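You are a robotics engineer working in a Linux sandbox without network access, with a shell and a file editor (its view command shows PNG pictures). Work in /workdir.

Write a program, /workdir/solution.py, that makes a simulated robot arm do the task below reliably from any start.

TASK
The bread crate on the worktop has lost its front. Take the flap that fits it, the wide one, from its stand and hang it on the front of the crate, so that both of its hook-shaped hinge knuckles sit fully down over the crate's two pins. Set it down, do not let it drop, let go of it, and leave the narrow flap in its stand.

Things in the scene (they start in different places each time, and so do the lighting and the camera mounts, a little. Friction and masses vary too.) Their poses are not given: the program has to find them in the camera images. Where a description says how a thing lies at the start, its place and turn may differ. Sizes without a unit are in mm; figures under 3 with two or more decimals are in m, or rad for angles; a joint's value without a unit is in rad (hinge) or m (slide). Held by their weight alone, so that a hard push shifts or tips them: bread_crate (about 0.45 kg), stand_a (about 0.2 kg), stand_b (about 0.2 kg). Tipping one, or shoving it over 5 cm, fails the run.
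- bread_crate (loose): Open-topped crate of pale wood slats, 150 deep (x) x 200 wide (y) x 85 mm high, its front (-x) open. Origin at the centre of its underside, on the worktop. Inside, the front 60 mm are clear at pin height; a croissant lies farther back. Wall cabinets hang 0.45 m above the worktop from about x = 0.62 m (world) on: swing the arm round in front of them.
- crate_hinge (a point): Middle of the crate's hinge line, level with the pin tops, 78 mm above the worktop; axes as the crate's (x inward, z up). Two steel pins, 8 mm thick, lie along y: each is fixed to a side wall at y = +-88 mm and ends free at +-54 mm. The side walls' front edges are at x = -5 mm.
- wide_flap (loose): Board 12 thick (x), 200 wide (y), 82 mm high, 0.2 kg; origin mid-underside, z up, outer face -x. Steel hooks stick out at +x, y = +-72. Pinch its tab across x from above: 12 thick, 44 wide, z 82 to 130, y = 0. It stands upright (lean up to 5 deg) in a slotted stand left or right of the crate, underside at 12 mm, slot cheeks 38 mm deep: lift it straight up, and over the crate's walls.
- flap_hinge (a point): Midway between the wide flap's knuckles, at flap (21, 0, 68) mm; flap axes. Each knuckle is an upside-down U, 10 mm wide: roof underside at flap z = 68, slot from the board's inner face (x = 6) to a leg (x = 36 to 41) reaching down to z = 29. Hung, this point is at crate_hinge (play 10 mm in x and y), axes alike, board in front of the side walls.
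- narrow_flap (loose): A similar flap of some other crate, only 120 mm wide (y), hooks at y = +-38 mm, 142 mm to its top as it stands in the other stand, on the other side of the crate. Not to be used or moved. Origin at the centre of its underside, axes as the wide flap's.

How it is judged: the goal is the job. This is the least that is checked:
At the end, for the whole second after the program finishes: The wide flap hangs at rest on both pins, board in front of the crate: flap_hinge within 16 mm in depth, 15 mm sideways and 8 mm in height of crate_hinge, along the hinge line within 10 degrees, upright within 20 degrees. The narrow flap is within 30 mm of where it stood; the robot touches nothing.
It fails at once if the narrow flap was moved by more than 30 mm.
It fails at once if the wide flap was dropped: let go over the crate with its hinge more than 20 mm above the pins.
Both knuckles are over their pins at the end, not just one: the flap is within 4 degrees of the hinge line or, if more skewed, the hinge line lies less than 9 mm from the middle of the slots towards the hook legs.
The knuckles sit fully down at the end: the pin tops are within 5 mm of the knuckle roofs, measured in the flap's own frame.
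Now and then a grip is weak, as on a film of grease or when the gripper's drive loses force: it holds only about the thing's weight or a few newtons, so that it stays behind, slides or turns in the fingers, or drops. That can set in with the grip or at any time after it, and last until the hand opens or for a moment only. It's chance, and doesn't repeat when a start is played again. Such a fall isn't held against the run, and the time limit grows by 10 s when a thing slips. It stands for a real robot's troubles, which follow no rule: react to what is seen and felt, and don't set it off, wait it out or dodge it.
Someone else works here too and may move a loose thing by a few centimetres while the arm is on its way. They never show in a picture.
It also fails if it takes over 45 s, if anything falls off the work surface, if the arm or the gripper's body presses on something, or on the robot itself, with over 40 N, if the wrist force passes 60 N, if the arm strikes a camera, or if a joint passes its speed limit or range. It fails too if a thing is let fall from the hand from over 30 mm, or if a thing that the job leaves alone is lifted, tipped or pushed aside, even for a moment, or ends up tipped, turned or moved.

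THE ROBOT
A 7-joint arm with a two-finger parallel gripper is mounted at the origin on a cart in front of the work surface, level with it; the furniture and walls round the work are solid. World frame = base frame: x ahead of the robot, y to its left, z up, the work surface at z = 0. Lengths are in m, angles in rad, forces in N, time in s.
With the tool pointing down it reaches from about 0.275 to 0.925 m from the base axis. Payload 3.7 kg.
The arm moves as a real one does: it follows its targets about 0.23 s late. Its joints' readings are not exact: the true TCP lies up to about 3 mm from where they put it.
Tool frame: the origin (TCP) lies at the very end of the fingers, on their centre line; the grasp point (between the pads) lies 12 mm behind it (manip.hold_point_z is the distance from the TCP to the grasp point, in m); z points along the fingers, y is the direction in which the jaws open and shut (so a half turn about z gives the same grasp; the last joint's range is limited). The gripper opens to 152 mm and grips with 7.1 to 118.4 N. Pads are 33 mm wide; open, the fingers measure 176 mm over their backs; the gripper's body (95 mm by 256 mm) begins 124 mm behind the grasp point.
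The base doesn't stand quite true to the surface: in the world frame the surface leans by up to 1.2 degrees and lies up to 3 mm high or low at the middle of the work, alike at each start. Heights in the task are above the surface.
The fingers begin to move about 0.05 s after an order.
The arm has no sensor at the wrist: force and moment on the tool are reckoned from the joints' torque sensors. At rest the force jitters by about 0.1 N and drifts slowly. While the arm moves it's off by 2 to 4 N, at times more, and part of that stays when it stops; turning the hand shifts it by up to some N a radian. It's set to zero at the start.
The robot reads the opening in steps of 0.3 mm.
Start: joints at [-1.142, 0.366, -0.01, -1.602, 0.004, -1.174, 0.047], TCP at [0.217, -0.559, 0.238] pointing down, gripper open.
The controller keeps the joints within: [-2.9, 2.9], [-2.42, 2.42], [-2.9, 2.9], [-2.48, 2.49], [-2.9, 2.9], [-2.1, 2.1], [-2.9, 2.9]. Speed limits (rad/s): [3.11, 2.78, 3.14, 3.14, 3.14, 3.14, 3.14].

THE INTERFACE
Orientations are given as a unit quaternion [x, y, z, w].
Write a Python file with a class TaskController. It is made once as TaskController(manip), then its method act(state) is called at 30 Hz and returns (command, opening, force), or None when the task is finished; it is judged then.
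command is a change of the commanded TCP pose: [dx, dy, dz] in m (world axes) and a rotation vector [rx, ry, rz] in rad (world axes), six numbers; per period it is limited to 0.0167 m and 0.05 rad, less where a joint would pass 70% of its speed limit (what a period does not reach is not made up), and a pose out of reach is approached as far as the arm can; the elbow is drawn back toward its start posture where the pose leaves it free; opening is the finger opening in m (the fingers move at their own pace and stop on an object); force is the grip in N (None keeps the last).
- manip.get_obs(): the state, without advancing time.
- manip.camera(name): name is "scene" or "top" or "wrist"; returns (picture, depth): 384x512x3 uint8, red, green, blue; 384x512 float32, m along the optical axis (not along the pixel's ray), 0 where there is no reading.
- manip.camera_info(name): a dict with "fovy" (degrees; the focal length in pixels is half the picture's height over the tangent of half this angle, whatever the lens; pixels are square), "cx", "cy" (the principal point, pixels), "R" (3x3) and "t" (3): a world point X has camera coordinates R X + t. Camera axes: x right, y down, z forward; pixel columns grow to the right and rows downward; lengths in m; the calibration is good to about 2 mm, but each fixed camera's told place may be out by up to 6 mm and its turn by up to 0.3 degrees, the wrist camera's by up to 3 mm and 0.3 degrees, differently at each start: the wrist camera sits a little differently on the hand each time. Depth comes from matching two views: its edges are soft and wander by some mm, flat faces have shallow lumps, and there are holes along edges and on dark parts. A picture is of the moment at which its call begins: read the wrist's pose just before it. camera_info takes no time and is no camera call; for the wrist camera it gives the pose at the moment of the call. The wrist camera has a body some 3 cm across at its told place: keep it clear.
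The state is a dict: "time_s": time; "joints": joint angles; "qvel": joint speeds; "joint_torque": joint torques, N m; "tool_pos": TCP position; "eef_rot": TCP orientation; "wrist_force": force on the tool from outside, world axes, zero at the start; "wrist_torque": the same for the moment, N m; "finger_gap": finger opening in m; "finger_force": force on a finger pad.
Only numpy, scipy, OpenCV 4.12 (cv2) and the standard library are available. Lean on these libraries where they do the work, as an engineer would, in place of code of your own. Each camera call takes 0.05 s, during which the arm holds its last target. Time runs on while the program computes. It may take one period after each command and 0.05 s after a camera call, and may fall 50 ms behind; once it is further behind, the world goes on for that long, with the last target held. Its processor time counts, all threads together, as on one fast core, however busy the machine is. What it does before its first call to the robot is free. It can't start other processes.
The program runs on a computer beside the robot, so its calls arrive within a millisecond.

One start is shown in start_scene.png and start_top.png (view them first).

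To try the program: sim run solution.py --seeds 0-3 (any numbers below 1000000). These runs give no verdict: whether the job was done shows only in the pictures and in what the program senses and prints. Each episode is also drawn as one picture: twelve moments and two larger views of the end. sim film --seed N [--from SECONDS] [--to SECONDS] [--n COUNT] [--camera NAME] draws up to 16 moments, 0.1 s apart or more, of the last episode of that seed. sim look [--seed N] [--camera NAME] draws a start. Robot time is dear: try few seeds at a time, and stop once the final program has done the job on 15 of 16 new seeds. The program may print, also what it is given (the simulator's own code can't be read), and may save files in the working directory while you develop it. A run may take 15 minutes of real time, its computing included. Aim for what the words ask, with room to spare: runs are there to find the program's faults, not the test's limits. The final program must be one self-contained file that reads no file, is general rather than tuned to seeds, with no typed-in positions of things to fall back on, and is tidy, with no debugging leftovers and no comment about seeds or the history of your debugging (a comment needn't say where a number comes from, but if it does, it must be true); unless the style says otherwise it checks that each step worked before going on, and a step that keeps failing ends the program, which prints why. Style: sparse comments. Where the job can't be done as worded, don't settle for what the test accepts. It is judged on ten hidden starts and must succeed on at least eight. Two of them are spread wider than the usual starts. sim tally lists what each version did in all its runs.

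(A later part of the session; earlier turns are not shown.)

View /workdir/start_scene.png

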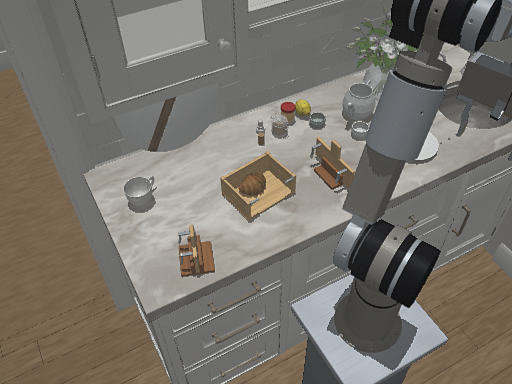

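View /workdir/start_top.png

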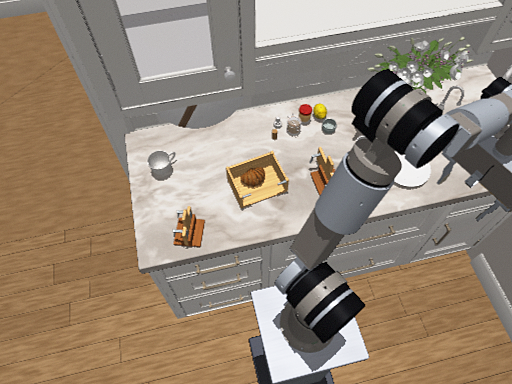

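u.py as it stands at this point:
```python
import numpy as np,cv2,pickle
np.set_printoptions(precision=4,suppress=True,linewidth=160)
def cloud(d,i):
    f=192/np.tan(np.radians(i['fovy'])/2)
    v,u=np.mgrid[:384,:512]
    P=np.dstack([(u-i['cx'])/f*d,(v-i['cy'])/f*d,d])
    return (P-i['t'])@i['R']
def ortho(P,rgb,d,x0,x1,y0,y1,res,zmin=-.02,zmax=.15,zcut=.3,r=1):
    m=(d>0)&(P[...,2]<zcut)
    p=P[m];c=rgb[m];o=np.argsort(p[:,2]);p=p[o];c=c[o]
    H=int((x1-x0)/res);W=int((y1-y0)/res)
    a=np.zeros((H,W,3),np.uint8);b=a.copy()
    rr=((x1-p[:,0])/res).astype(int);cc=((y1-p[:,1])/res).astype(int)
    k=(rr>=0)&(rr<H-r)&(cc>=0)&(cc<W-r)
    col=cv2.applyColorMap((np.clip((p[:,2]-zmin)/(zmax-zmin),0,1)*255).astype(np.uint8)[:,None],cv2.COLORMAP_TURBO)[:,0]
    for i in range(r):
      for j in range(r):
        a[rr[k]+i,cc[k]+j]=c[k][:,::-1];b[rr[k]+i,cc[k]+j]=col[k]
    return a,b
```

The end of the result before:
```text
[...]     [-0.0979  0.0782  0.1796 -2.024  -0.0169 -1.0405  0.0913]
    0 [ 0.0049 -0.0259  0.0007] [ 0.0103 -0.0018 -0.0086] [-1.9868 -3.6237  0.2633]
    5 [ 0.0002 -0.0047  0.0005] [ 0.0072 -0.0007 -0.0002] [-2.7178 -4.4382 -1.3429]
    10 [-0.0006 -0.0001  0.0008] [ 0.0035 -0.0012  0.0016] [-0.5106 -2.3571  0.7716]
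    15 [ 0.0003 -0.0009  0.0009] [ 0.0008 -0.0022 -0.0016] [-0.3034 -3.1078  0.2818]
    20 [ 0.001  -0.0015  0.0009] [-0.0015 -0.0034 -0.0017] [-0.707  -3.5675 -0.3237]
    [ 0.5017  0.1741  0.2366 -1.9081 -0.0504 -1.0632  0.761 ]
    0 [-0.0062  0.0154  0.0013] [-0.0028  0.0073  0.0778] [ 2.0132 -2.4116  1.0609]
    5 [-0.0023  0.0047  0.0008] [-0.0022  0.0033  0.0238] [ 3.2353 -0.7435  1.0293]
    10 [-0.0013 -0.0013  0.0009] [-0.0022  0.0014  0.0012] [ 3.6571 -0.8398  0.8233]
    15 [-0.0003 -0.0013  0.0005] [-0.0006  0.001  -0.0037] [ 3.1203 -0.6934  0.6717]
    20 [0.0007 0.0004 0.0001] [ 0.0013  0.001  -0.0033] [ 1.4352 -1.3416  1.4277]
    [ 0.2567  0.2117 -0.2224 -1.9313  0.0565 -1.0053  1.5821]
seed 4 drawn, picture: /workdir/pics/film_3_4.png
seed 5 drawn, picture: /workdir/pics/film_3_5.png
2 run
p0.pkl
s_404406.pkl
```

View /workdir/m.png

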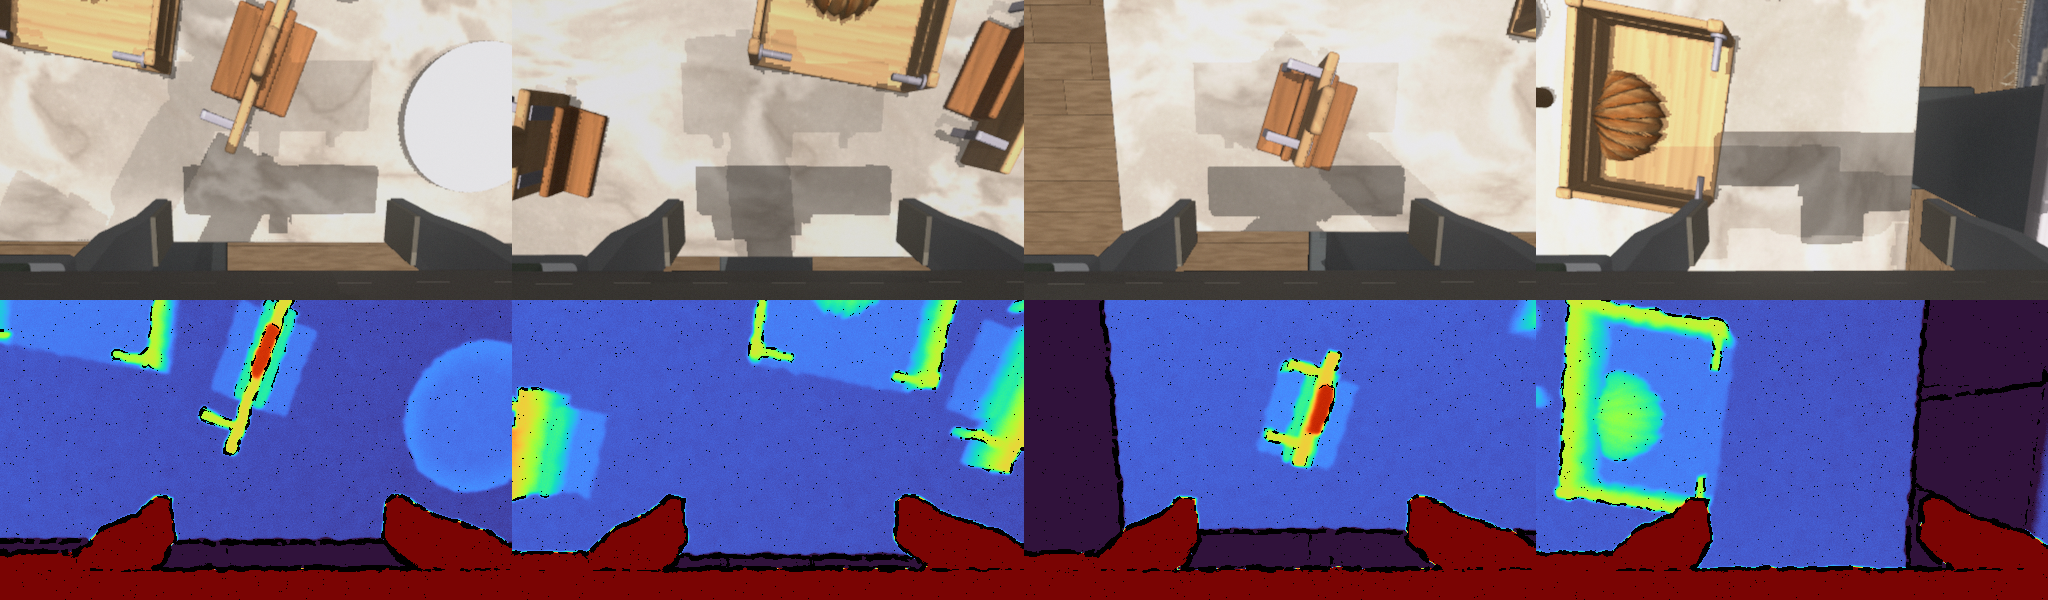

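```bash
cd /workdir; mv d/s_404406.pkl d/s4.pkl; python3 -c "
from u import *
o=pickle.load(open('d/s4.pkl','rb'))
rows=[]
for k,box in [(2,(.4,.7,-.4,-.1)),(5,(.48,.78,-.23,.07)),(4,(.3,.6,.15,.45))]:
    c,(rgb,d),i,st=o[k];P=cloud(d,i)
    rows.append(np.vstack([x[:598,:598] for x in ortho(P,rgb,d,*box,.0005,zcut=.17,r=3)]))
    m=(d>0)&(abs(P[...,2])<.009);p=P[m];A=np.c_[p[:,:2]-[.5,0],np.ones(len(p))];w=np.linalg.lstsq(A,p[:,2])[0];print(w,(A@w-p[:,2]).std())
cv2.imwrite('m.png',np.hstack(rows))
cv2.imwrite('m2.png',np.hstack([cv2.resize(o[2][1][0][:220,150:350,::-1],None,fx=4,fy=4,interpolation=cv2.INTER_CUBIC),cv2.resize(o[5][1][0][:220,10:230,::-1],None,fx=4,fy=4,interpolation=cv2.INTER_CUBIC)]))
"
```

View /workdir/m.png

View /workdir/m2.png

View /workdir/pics/film_3_4.png

```text
[ 0.0168  0.0021 -0.0016] 0.004491225565043347
[ 0.0147 -0.0014 -0.0012] 0.0034210338385992334
[ 0.0051  0.0044 -0.0016] 0.0012574536267383539
```

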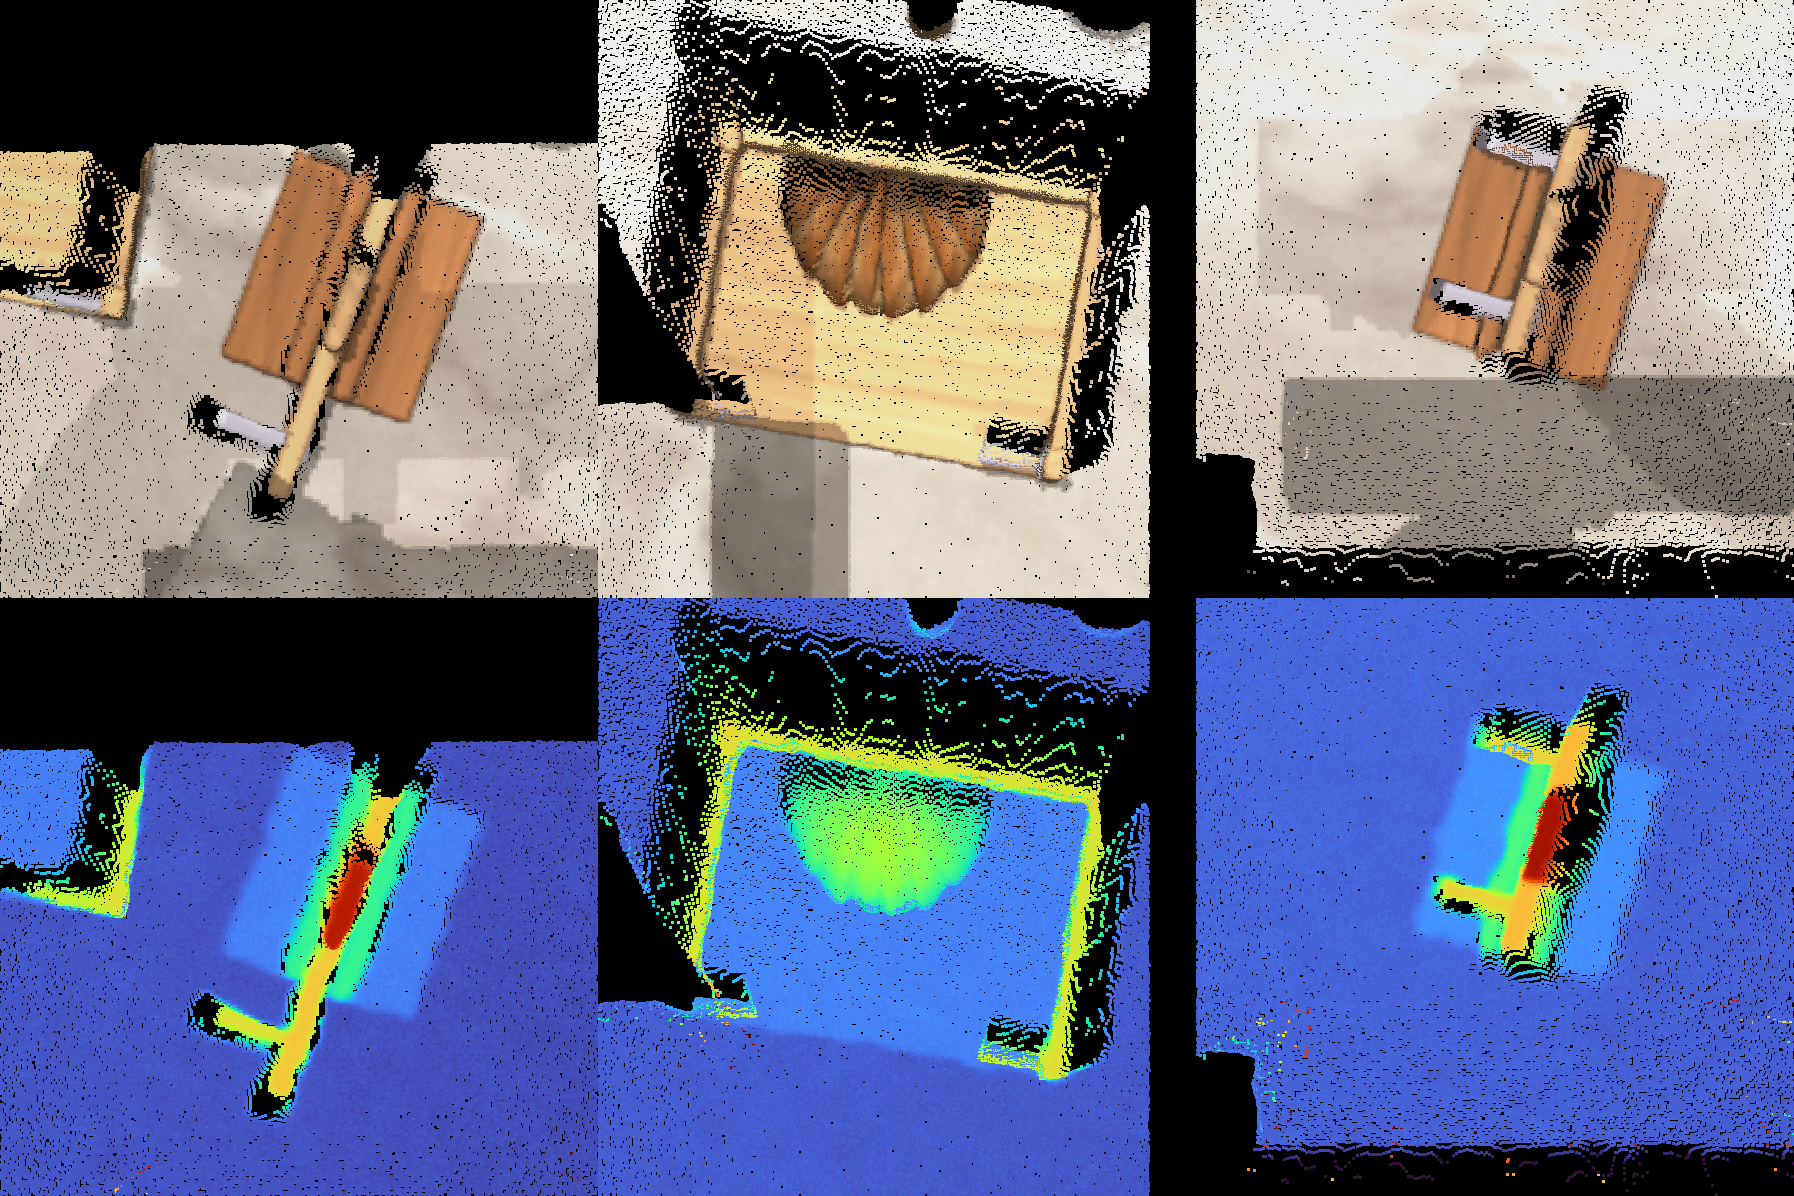

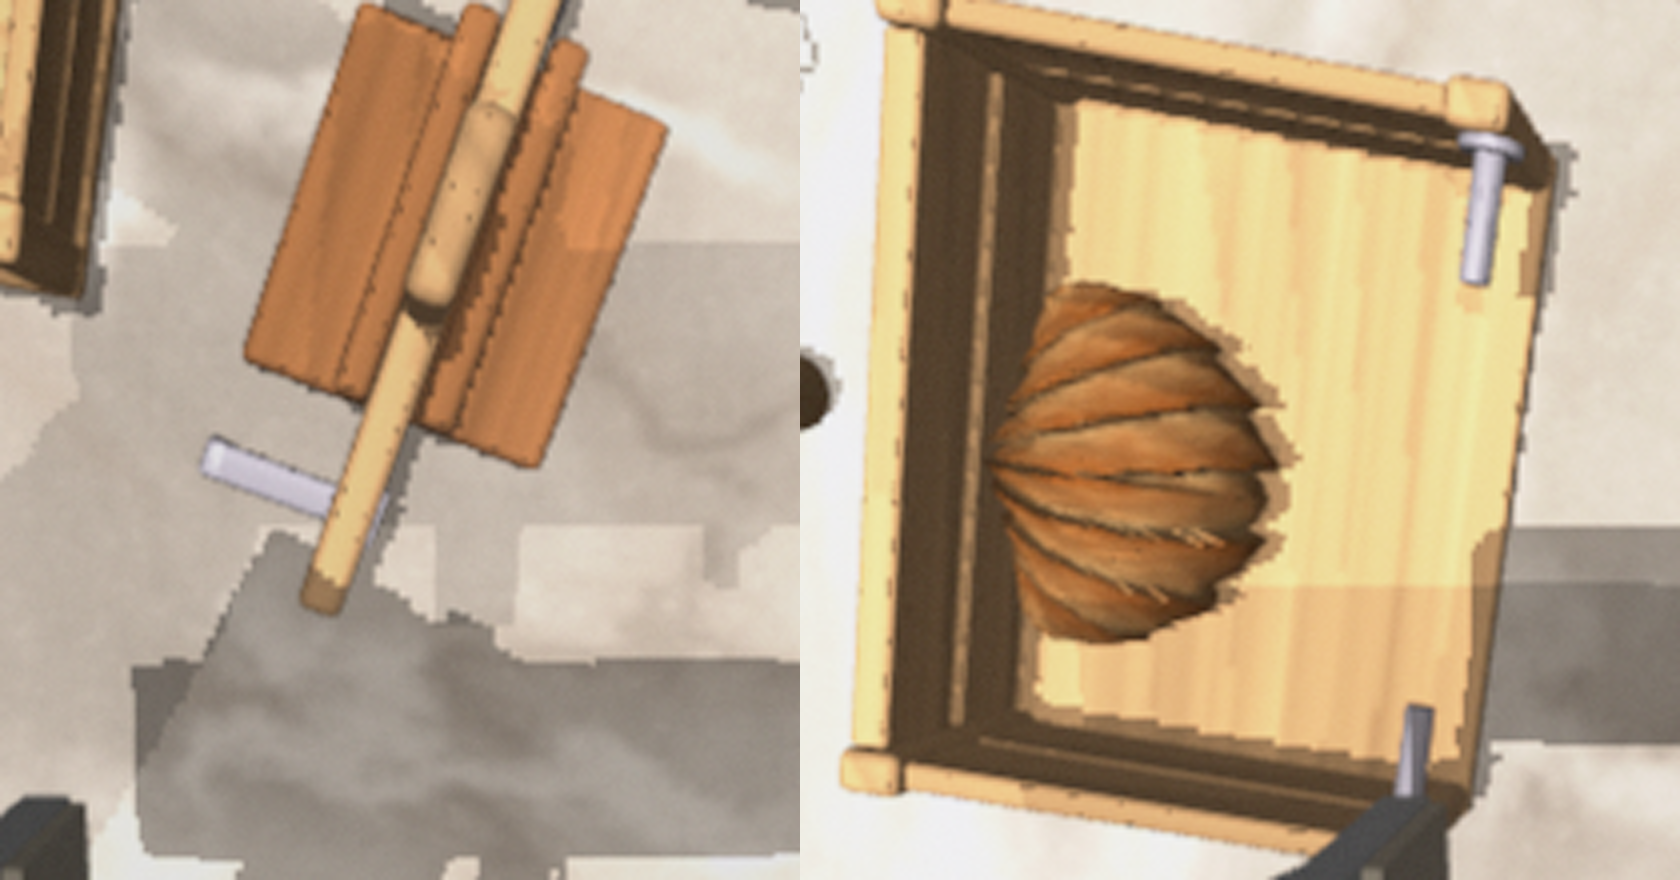

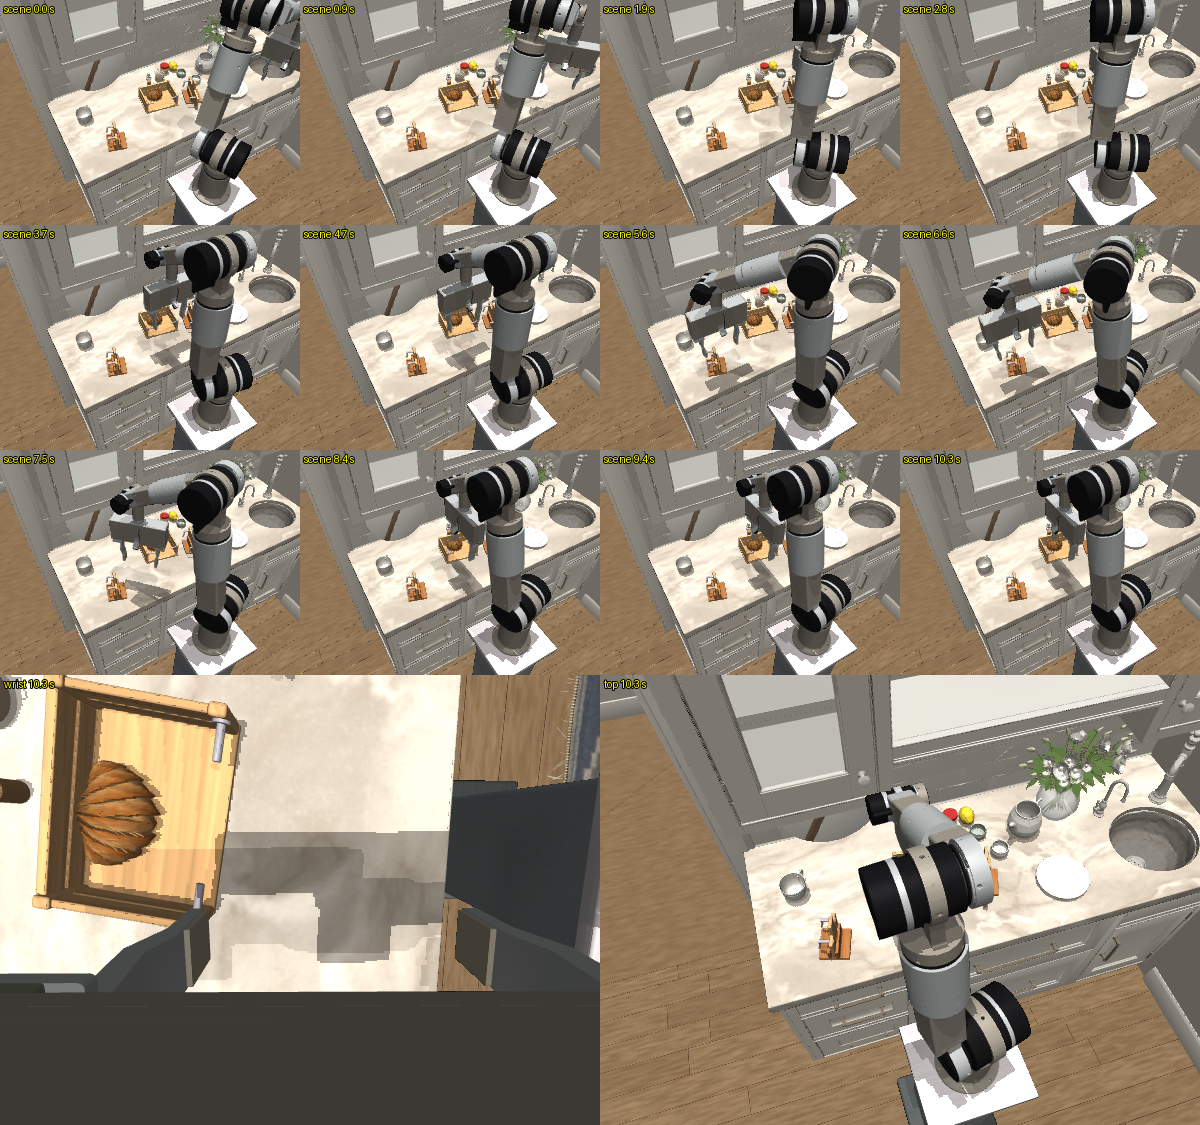

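```bash
cd /workdir; python3 -c "
from u import *
o=pickle.load(open('d/s4.pkl','rb'))
ims=[]
for k in (6,7):
    c,(rgb,d),i,st=o[k];P=cloud(d,i)
    Q=np.dstack([P[...,2],-P[...,0],P[...,1]]); m=(P[...,1]>-.2)&(P[...,1]<.25)
    a,b=ortho(Q,rgb,d*m,0,1,-1,0,.0015,zcut=9,zmin=-.2,zmax=.25,r=2)
    for x in np.arange(0,1,.1): cv2.line(b,(int(x/.0015),0),(int(x/.0015),666),(90,90,90));cv2.line(b,(0,int(x/.0015)),(666,int(x/.0015)),(90,90,90))
    ims.append(np.hstack([a,b]))
cv2.imwrite('m.png',np.vstack(ims))
c,(rgb,d),i,st=o[5];P=cloud(d,i)
np.set_printoptions(precision=0,linewidth=220)
print(P[100,22:44,2]*1e3);print(P[0:24,120,2]*1e3);print(P[60,160:182,2]*1e3);print(P[40:80,171,2]*1e3)
c,(rgb,d),i,st=o[2];P=cloud(d,i)
print(P[125,226:252,2]*1e3);print(P[55,250:276,2]*1e3);print(P[108:130,216,2]*1e3)
"
```

View /workdir/m.png

```text
[ -1.  -1.   0.   8. 444. 444. 444.  69.  76.  79.  82.  80.  79.  79.  78.  76.  74.  72.  70.  66.  66.  64.]
[ -5.  -4.  -2.  -2.  -4.  -4.   1. 444. 444. 444. 444.  72.  77.  76.  79.  78.  79.  79.  78.  78.  77.  73.  71.  68.]
[ 7.  7.  8.  7.  7.  8.  7.  6.  6.  5.  8.  7.  8. 12. 19. 36. 51. 65. 72. 75. 74. 74.]
[24. 19. 12.  9.  8.  7.  7.  7.  7.  8.  8. 10.  7.  7.  7.  7.  8.  6.  6.  9.  7.  7.  8.  7.  8.  9.  8.  9.  9.  8.  6.  8.  8.  8.  7.  8.  6.  8.  7.  8.]
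[ 71.  75.  78.  81.  81.  82.  84.  84.  86.  88.  89.  90.  88.  87.  91.  91.  89.  86.  81.  71. 464. 464. 464.   9.  -1.  -5.]
[ 44.  48.  53.  67.  87. 464. 123. 132. 135. 135. 136. 136. 137. 138. 138. 137. 136. 137. 133. 124. 104.  74.  53.  45.  43.  46.]
[ -3.  -4.   0.   6.  14.  29.  46.  62.  74.  81.  82.  81.  81.  79.  75.  67. 464.  29.   9.  -1.  -5.  -4.]
```

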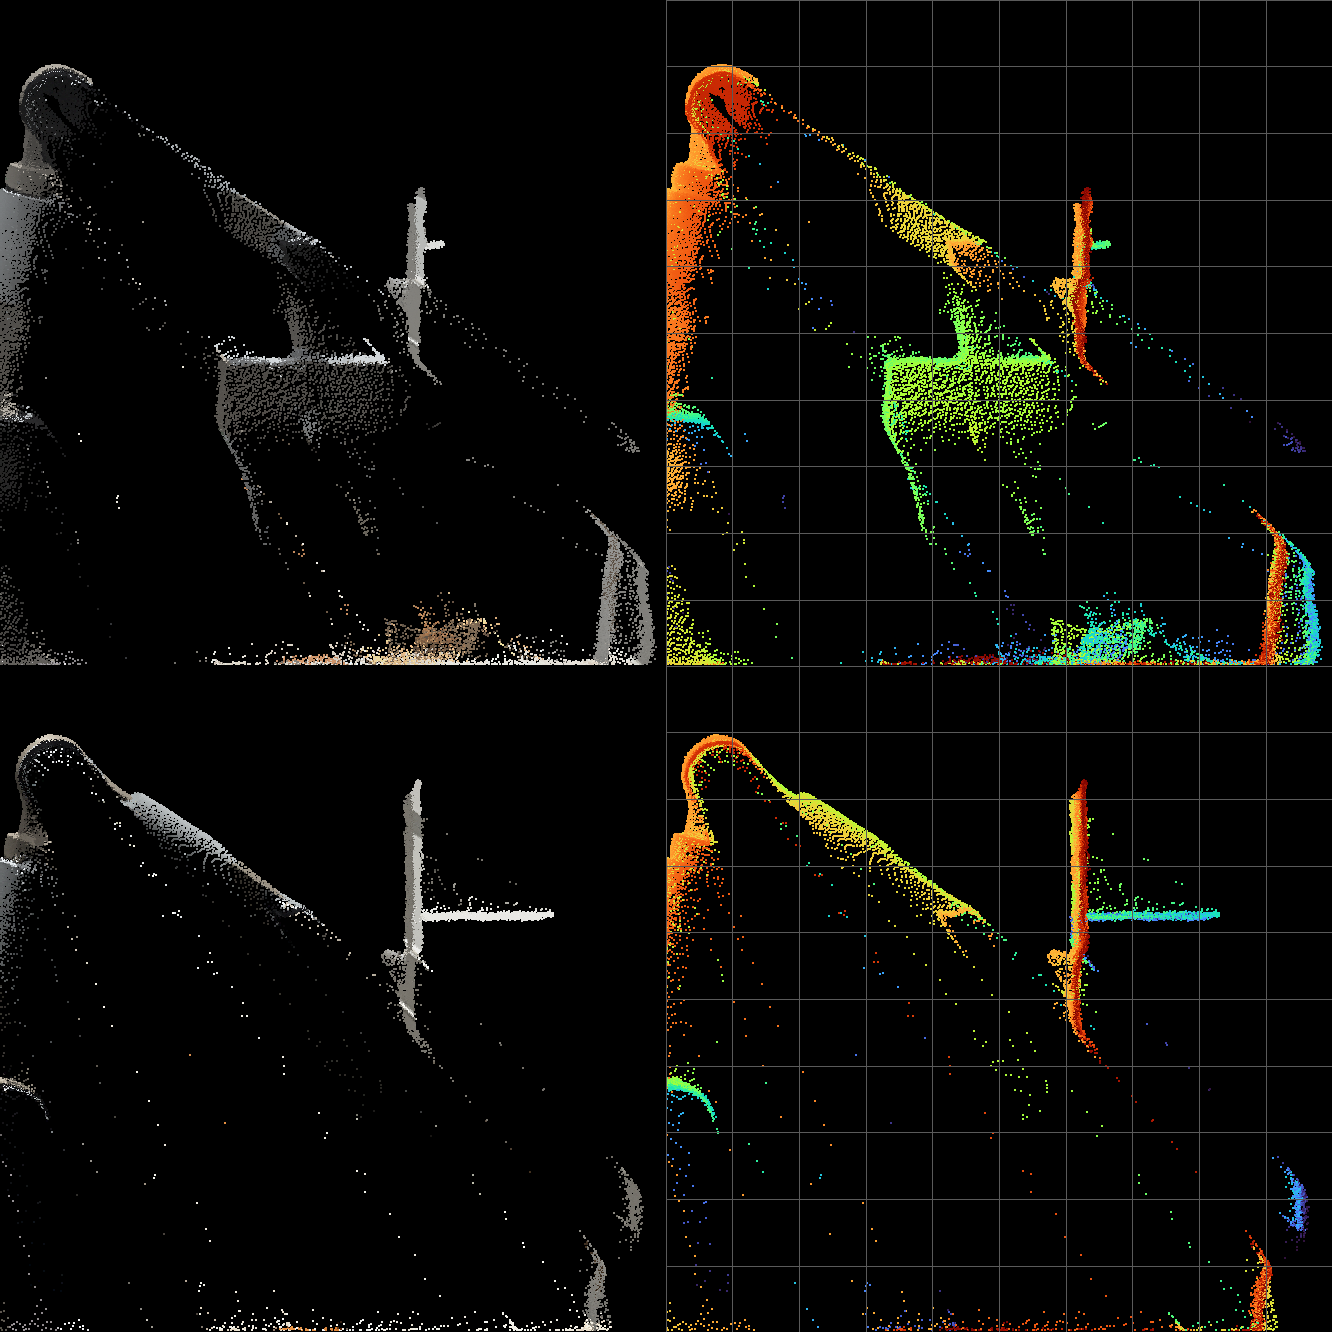

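```bash
cd /workdir; cat > probe2.py <<'E'
import numpy as np, pickle
class TaskController:
    def __init__(s,m): s.m=m
    def act(s,st):
        out=[]
        for c in ['scene','top']:
            i=s.m.camera_info(c); out.append((c,s.m.camera(c),i,st))
        n='d/f_%d.pkl'%(abs(i['t'][0])*1e7); print(n)
        pickle.dump(out,open(n,'wb'))
E
sim run probe2.py --seeds 10-21 | grep d/f
python3 -c "
from u import *
import glob
ims=[]
for f in sorted(glob.glob('d/f_*')):
    o=pickle.load(open(f,'rb'))
    P=np.vstack([cloud(x[1][1],x[2]) for x in o]);rgb=np.vstack([x[1][0] for x in o]);d=np.vstack([x[1][1] for x in o])
    b=ortho(P,rgb,d,.25,.85,-.55,.55,.002,r=2,zcut=.2)[1]
    for x in np.arange(.3,.85,.1): cv2.line(b,(0,int((.85-x)/.002)),(600,int((.85-x)/.002)),(255,255,255))
    cv2.line(b,(275,0),(275,300),(255,255,255))
    ims.append(b)
cv2.imwrite('m.png',np.vstack([np.hstack(ims[i:i+3]) for i in range(0,12,3)]))"
```

View /workdir/m.png

```text
    d/f_1850214.pkl
    d/f_1742139.pkl
    d/f_1607091.pkl
    d/f_1833341.pkl
    d/f_1908511.pkl
    d/f_1768481.pkl
    d/f_1717523.pkl
    d/f_1935799.pkl
    d/f_1825021.pkl
    d/f_1857564.pkl
    d/f_1838333.pkl
    d/f_1667005.pkl
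```

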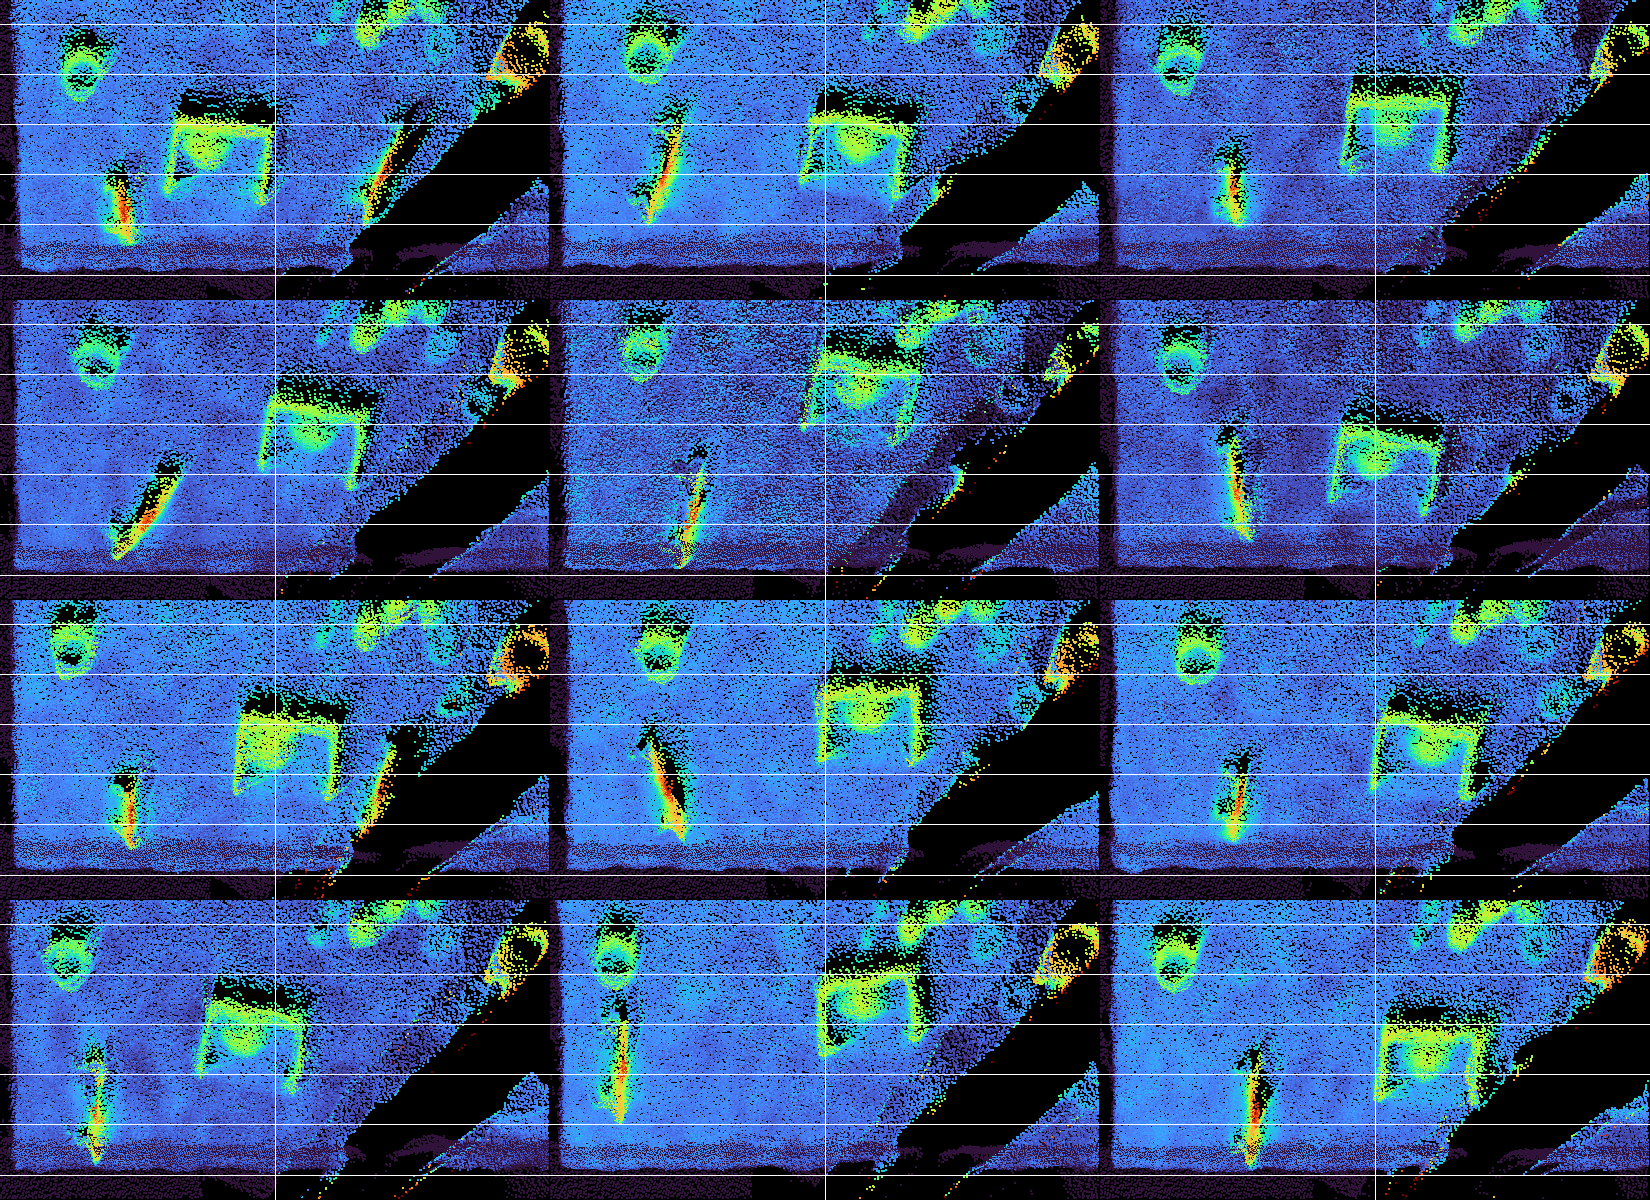

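```bash
cd /workdir; cat > percep.py <<'E'
"""Take the wide flap from its stand and hang it on the pins of the bread crate."""
import cv2
import numpy as np
from scipy.optimize import least_squares
from scipy.spatial import cKDTree
from scipy.spatial.transform import Rotation

CELL = 0.005
WORK_AREA = np.array([[0.25, -0.60], [0.85, 0.60]])


def pose(p=(0, 0, 0), rotvec=(0, 0, 0)):
    T = np.eye(4)
    T[:3, :3] = Rotation.from_rotvec(rotvec).as_matrix()
    T[:3, 3] = p
    return T


def shift(x=0.0, y=0.0, z=0.0):
    return pose((x, y, z))


def inv(T):
    return np.linalg.inv(T)


def apply(T, points):
    return points @ T[:3, :3].T + T[:3, 3]


def rotvec(T):
    return Rotation.from_matrix(T[:3, :3]).as_rotvec()


def yaw(T):
    return np.arctan2(T[1, 0], T[0, 0])


def sample_lines(lines, step):
    """Points in m along segments given in mm, with their mirror images in y."""
    half = np.vstack([np.linspace(a, b, int(np.linalg.norm(np.subtract(a, b)) / step) + 2)
                      for a, b in lines])
    return np.vstack([half, half * (1, -1, 1)]) / 1000


class Shape:
    """A thing as seen from above: the ridges on top of it, and lines where nothing is high."""

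    def __init__(self, ridges, clear=None, rest_z=0.0):
        self.tree = cKDTree(sample_lines(ridges, 0.5))
        self.marks = sample_lines(ridges, 4)
        self.clear = None if clear is None else sample_lines(clear, 4)
        self.rest_z = rest_z


BOARD_AND_HOOKS = [((0, 30, 82), (0, 98, 82)), ((8, 72, 74), (39, 72, 74))]
HELD_FLAP = Shape(BOARD_AND_HOOKS)
FLAP = Shape(BOARD_AND_HOOKS + [((0, 0, 130), (0, 19, 130))],
             clear=[((-28, 0, 0), (-28, 100, 0)), ((28, 0, 0), (28, 50, 0))], rest_z=0.012)
# The crate's frame is put at the middle of its hinge line.
CRATE = Shape([((0, 56, 0), (0, 84, 0)), ((-3, 94, 5), (139, 94, 5)), ((139, 0, 5), (139, 94, 5))],
              clear=[((0, 0, 0), (0, 35, 0)), ((25, 0, 0), (25, 60, 0)), ((0, 120, 0), (120, 120, 0))],
              rest_z=0.078)


class View:
    """One depth picture as world points, with the plane of the worktop."""

    def __init__(self, depth, info):
        self.depth = depth
        self.R, self.t = np.asarray(info["R"]), np.asarray(info["t"])
        self.focal = depth.shape[0] / 2 / np.tan(np.radians(info["fovy"]) / 2)
        self.centre = np.array([info["cx"], info["cy"]])
        K = np.array([[self.focal, 0, info["cx"]], [0, self.focal, info["cy"]], [0, 0, 1]])
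        v, u = np.indices(depth.shape, dtype=np.float32)
        to_world = np.c_[self.R.T @ inv(K), -self.R.T @ self.t]
        cloud = cv2.transform(cv2.merge([u * depth, v * depth, depth]), to_world)
        z = np.where(depth > 0, cloud[..., 2], np.float32(-1))
        useful = (z > -0.03) & (z < 0.30)
        # Soft edges smear points down the sides of things; only the local tops are trusted.
        crest = z > cv2.dilate(z, np.ones((5, 5), np.uint8)) - 0.004
        self.points = cloud[useful]
        self.crest = cloud[useful & crest & (z > 0.02)]
        self.plane = None

    def fit_worktop(self):
        p = self.points[::37].astype(float)
        p = p[p[:, 2] < 0.02]
        if len(p) < 100:
            return None
        A = np.c_[p[:, :2], np.ones(len(p))]
        w = np.array([0, 0, np.percentile(p[:, 2], 35)])
        for scale in (0.004, 0.001):
            w = least_squares(lambda w: A @ w - p[:, 2], w, lambda w: A, loss="cauchy",
                              f_scale=scale, max_nfev=12).x
        return w

    def height(self, points):
        return points[..., 2] - points[..., :2] @ self.plane[:2] - self.plane[2]

    def level_pose(self, xy, height, angle):
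        tilt = pose((*xy, self.plane @ (*xy, 1) + height), (self.plane[1], -self.plane[0], 0))
        return tilt @ pose(rotvec=(0, 0, angle))

    def support(self, shape, T):
        """Shares of the shape's ridges that the picture confirms and that it looks through."""
        c = apply(T, shape.marks) @ self.R.T + self.t
        uv = np.rint(c[:, :2] / c[:, 2:] * self.focal + self.centre).astype(int)
        inside = np.all((uv >= 0) & (uv < self.depth.shape[::-1]), axis=1)
        seen = self.depth[uv[inside, 1], uv[inside, 0]]
        behind = (seen - c[inside, 2])[seen > 0]
        return np.sum(abs(behind) < 0.010) / len(c), np.sum(behind > 0.015) / len(c)

    def refine(self, shape, T, freedom):
        """Fit the shape's ridges to the crest points; freedom is the prior spread of the pose."""
        near = apply(inv(T), self.crest)
        low, high = shape.marks.min(0) - 0.02, shape.marks.max(0) + 0.02
        near = near[np.all((near > low) & (near < high), axis=1)]
        step = np.zeros(6)

        def moved(s, p):
            return Rotation.from_rotvec(s[3:]).inv().apply(p - s[:3])

        def misfit(s, p):
            q = moved(s, p)
            off = (q - shape.tree.data[shape.tree.query(q)[1]]) / (0.004, 0.004, 0.003)
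            return np.r_[off.ravel(), s / freedom]

        for gate in (0.014, 0.008):
            if len(near) == 0:
                break
            p = near[shape.tree.query(moved(step, near), distance_upper_bound=gate)[0] < gate]
            if len(p) < 30:
                break
            p = p[np.linspace(0, len(p) - 1, min(len(p), 400)).astype(int)]
            step = least_squares(misfit, step, args=(p,), loss="soft_l1", x_scale=freedom,
                                 max_nfev=6, ftol=1e-3).x
        return T @ pose(step[:3], step[3:])


def search(views, shape, area, angles):
    """Coarse level pose of the shape within an xy area, by template matching on a height map."""
    reach = int(np.linalg.norm(shape.marks[:, :2], axis=1).max() / CELL) + 4
    corner = area[0] - reach * CELL
    size = np.rint((area[1] - area[0]) / CELL).astype(int) + 2 * reach + 1
    top = np.full(size, -1.0)
    for view in views:
        ij = np.rint((view.points[:, :2] - corner) / CELL).astype(int)
        h = view.height(view.points)
        keep = (ij[:, 0] >= 0) & (ij[:, 0] < size[0]) & (ij[:, 1] >= 0) & (ij[:, 1] < size[1])
        keep &= h < shape.marks[:, 2].max() + shape.rest_z + 0.025
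        np.maximum.at(top, (ij[keep, 0], ij[keep, 1]), h[keep])
    layers = [(shape.clear, -0.5 * (top > 0.065))]
    for z in np.unique(shape.marks[:, 2]):
        rise = top - z - shape.rest_z
        layers.append((shape.marks[shape.marks[:, 2] == z],
                       1.0 * ((rise > -0.022) & (rise < 0.015)) - ((rise < -0.035) & (top > -1))))
    layers = [(marks, cv2.GaussianBlur(e.astype(np.float32), (3, 3), 0.6)) for marks, e in layers]
    rows, cols = size - 2 * reach
    best = (-np.inf,)
    for angle in angles:
        turn = pose(rotvec=(0, 0, angle))
        score = np.zeros((rows, cols), np.float32)
        for marks, evidence in layers:
            for i, j in np.rint(apply(turn, marks)[:, :2] / CELL).astype(int) + reach:
                score += evidence[i:i + rows, j:j + cols]
        _, peak, _, (j, i) = cv2.minMaxLoc(score)
        if peak > best[0]:
            best = (peak, area[0] + CELL * np.array([i, j]), angle)
    return views[0].level_pose(best[1], shape.rest_z, best[2]), best[0] / len(shape.marks)
E
cat > t1.py <<'E'
from percep import *
import pickle,glob,time
np.set_printoptions(precision=4,suppress=True,linewidth=160)
def V(x):
    v=View(x[1][1],x[2]);v.plane=v.fit_worktop();return v
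for f in sorted(glob.glob('d/f_*'))+['d/s4.pkl']:
    o=pickle.load(open(f,'rb'));t=time.time()
    vs=[V(x) for x in o[:2]];t1=time.time()
    T,s=search(vs,CRATE,WORK_AREA,np.radians(np.arange(-60,61,4)))
    print(f,T[:3,3],np.degrees(yaw(T)).round(),s,vs[0].plane,vs[1].plane,t1-t,time.time()-t1)
for k in (2,3,4,5):
    t=time.time();v=V(o[k]);print(k,v.plane,time.time()-t)
    for sh,fr,an in ((FLAP,[.01,.01,.01,.05,.05,.1],np.arange(-180,180,5)),(CRATE,[.01,.01,.01,.0005,.0005,.1],np.arange(-60,61,4))):
        t=time.time();T,s=search([v],sh,WORK_AREA,np.radians(an));t1=time.time()
        U=v.refine(sh,T,np.array(fr))
        print('  ',T[:3,3],round(s,2),U[:3,3],v.height(U[:3,3]),np.degrees(rotvec(inv(T)@U)),np.degrees(yaw(U)),v.support(sh,U),t1-t,time.time()-t1)
        if k==5 and sh is CRATE:
            q=apply(inv(U),v.crest)*1e3
            for n,m in dict(back=(abs(q[:,0]-139)<12)&(abs(q[:,1])<80),l=(abs(q[:,1]-94)<12)&(abs(q[:,0]-70)<55),r=(abs(q[:,1]+94)<12)&(abs(q[:,0]-70)<55),pr=(abs(q[:,1]+68)<16)&(abs(q[:,0])<12),pl=(abs(q[:,1]-68)<16)&(abs(q[:,0])<12)).items():
                m&=abs(q[:,2])<12;print(n,m.sum(),q[m].mean(0),q[m].std(0))
E
python3 t1.py
```

```text
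d/f_1607091.pkl [0.46   0.12   0.0846] -8.0 0.5540960607394366 [0.0089 0.0046 0.0019] [ 0.0106  0.01   -0.0082] 0.026578426361083984 0.05621981620788574
d/f_1667005.pkl [ 0.47   -0.05    0.0808] -8.0 0.3610413779675121 [ 0.0121  0.0127 -0.0022] [ 0.01    0.0087 -0.001 ] 0.013344287872314453 0.05719113349914551
d/f_1717523.pkl [ 0.515 -0.03   0.069] -8.0 0.5466234986211213 [ 0.0095  0.0098 -0.0136] [ 0.0081  0.001  -0.0006] 0.012928247451782227 0.05765080451965332
d/f_1742139.pkl [ 0.495  -0.06    0.0775] -12.0 0.39549926972725025 [ 0.0047  0.0064 -0.0024] [ 0.0045  0.0076 -0.0034] 0.011689424514770508 0.05743527412414551
d/f_1768481.pkl [ 0.59   -0.065   0.0655] -12.0 0.23425438034702356 [ 0.0119  0.0092 -0.0189] [0.0034 0.0091 0.0055] 0.010720968246459961 0.05354595184326172
d/f_1825021.pkl [ 0.445  -0.005   0.0758] -12.0 0.2854956237363144 [ 0.01    0.0094 -0.0066] [ 0.0067  0.0061 -0.0167] 0.010804891586303711 0.05271506309509277
d/f_1833341.pkl [ 0.465  -0.015   0.0862] -4.0 0.5709542825188435 [0.0081 0.0043 0.0045] [ 0.0121  0.0037 -0.0049] 0.014829158782958984 0.05877947807312012
d/f_1838333.pkl [ 0.53   -0.085   0.0838] -4.0 0.5619263447506327 [0.0115 0.0038 0.    ] [0.005  0.0006 0.0063] 0.010924816131591797 0.05748248100280762
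d/f_1850214.pkl [ 0.465  -0.085   0.0834] -8.0 0.34667052685374944 [0.0103 0.0079 0.0013] [ 0.0081  0.007  -0.0051] 0.012478351593017578 0.05780315399169922
d/f_1857564.pkl [0.49   0.055  0.0762] -8.0 0.37222010652783893 [ 0.0052  0.0043 -0.0046] [ 0.0076  0.005  -0.0022] 0.014018058776855469 0.05957365036010742
d/f_1908511.pkl [ 0.555  -0.095   0.0794] 8.0 0.5016244700257207 [ 0.0067  0.0112 -0.0013] [0.0065 0.0086 0.0044] 0.012731552124023438 0.05825519561767578
d/f_1935799.pkl [ 0.445  -0.1     0.0837] -4.0 0.6084827906648878 [0.0073 0.0089 0.0033] [0.0061 0.008  0.0017] 0.013625860214233398 0.06122756004333496
d/s4.pkl [ 0.555  -0.06    0.0737] -12.0 0.25306825234856406 [ 0.0036  0.004  -0.006 ] [ 0.0052  0.0057 -0.0093] 0.01266622543334961 0.05836749076843262
2 [ 0.0025  0.0074 -0.004 ] 0.007245302200317383
   [ 0.545  -0.27    0.0073] 0.54 [ 0.5455 -0.2726  0.0067] 0.011366434830575763 [ 0.1783  0.5162 -0.5257] 69.47517583662209 (np.float64(0.6764705882352942), np.float64(0.0)) 0.07627749443054199 0.020004749298095703
   [ 0.565  -0.06    0.0749] 0.13 [ 0.5617 -0.0654  0.0731] 0.07620330018167934 [-0.001   0.0097 -1.0872] -9.087394373114138 (np.float64(0.19014084507042253), np.float64(0.0)) 0.05872535705566406 0.020421266555786133
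3 [ 0.0036  0.0052 -0.0042] 0.006947517395019531
   [ 0.49   -0.31    0.0079] 0.24 [ 0.4604 -0.3271  0.0294] 0.033607783039010325 [ 13.6921 -22.1479  -1.1326] 176.14116930527678 (np.float64(0.23529411764705882), np.float64(0.014705882352941176)) 0.07645654678344727 0.020759105682373047
   [ 0.565  -0.065   0.0755] 0.33 [ 0.5623 -0.0642  0.0736] 0.0761473810661021 [0.0257 0.0133 2.5254] -9.47497509106872 (np.float64(0.3591549295774648), np.float64(0.0)) 0.05797123908996582 0.021927356719970703
4 [ 0.0053  0.0047 -0.0043] 0.00619959831237793
   [0.59   0.245  0.0119] 0.05 [0.5859 0.2481 0.0094] 0.009508293529138668 [ 1.5683  0.2409 -4.3354] 75.66785408565666 (np.float64(0.23529411764705882), np.float64(0.11764705882352941)) 0.07489252090454102 0.017925739288330078
   [ 0.25   -0.6     0.0722] 0.0 [ 0.25   -0.6     0.0722] 0.078 [-0.  0.  0.] -59.999717178695505 (np.float64(0.0), np.float64(0.0)) 0.05727410316467285 0.0006146430969238281
5 [ 0.0053  0.0041 -0.005 ] 0.006849050521850586
   [ 0.62   -0.17    0.0096] 0.32 [ 0.6153 -0.1531 -0.0012] 0.0011858173954013063 [-0.4897 -9.7507  0.8196] 80.91517960463005 (np.float64(0.4852941176470588), np.float64(0.20588235294117646)) 0.07623457908630371 0.02119159698486328
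   [ 0.565  -0.065   0.0757] 0.88 [ 0.5593 -0.0644  0.0734] 0.07570436815139285 [-0.0116  0.0112 -1.4067] -9.407318764195109 (np.float64(0.8873239436619719), np.float64(0.007042253521126761)) 0.05728292465209961 0.027256250381469727
back 1726 [138.5719  -6.3724   2.4634] [ 2.3817 45.5858  4.7769]
l 453 [77.3093 91.7763  4.2611] [27.3938  1.7159  1.2235]
r 761 [ 73.3379 -93.3252   4.8781] [32.1025  1.9722  1.1652]
pr 105 [  1.2002 -71.0834   0.6118] [1.1951 8.3955 1.1594]
pl 36 [ 2.4877 65.2309  0.4417] [0.9284 4.3022 1.0473]
```

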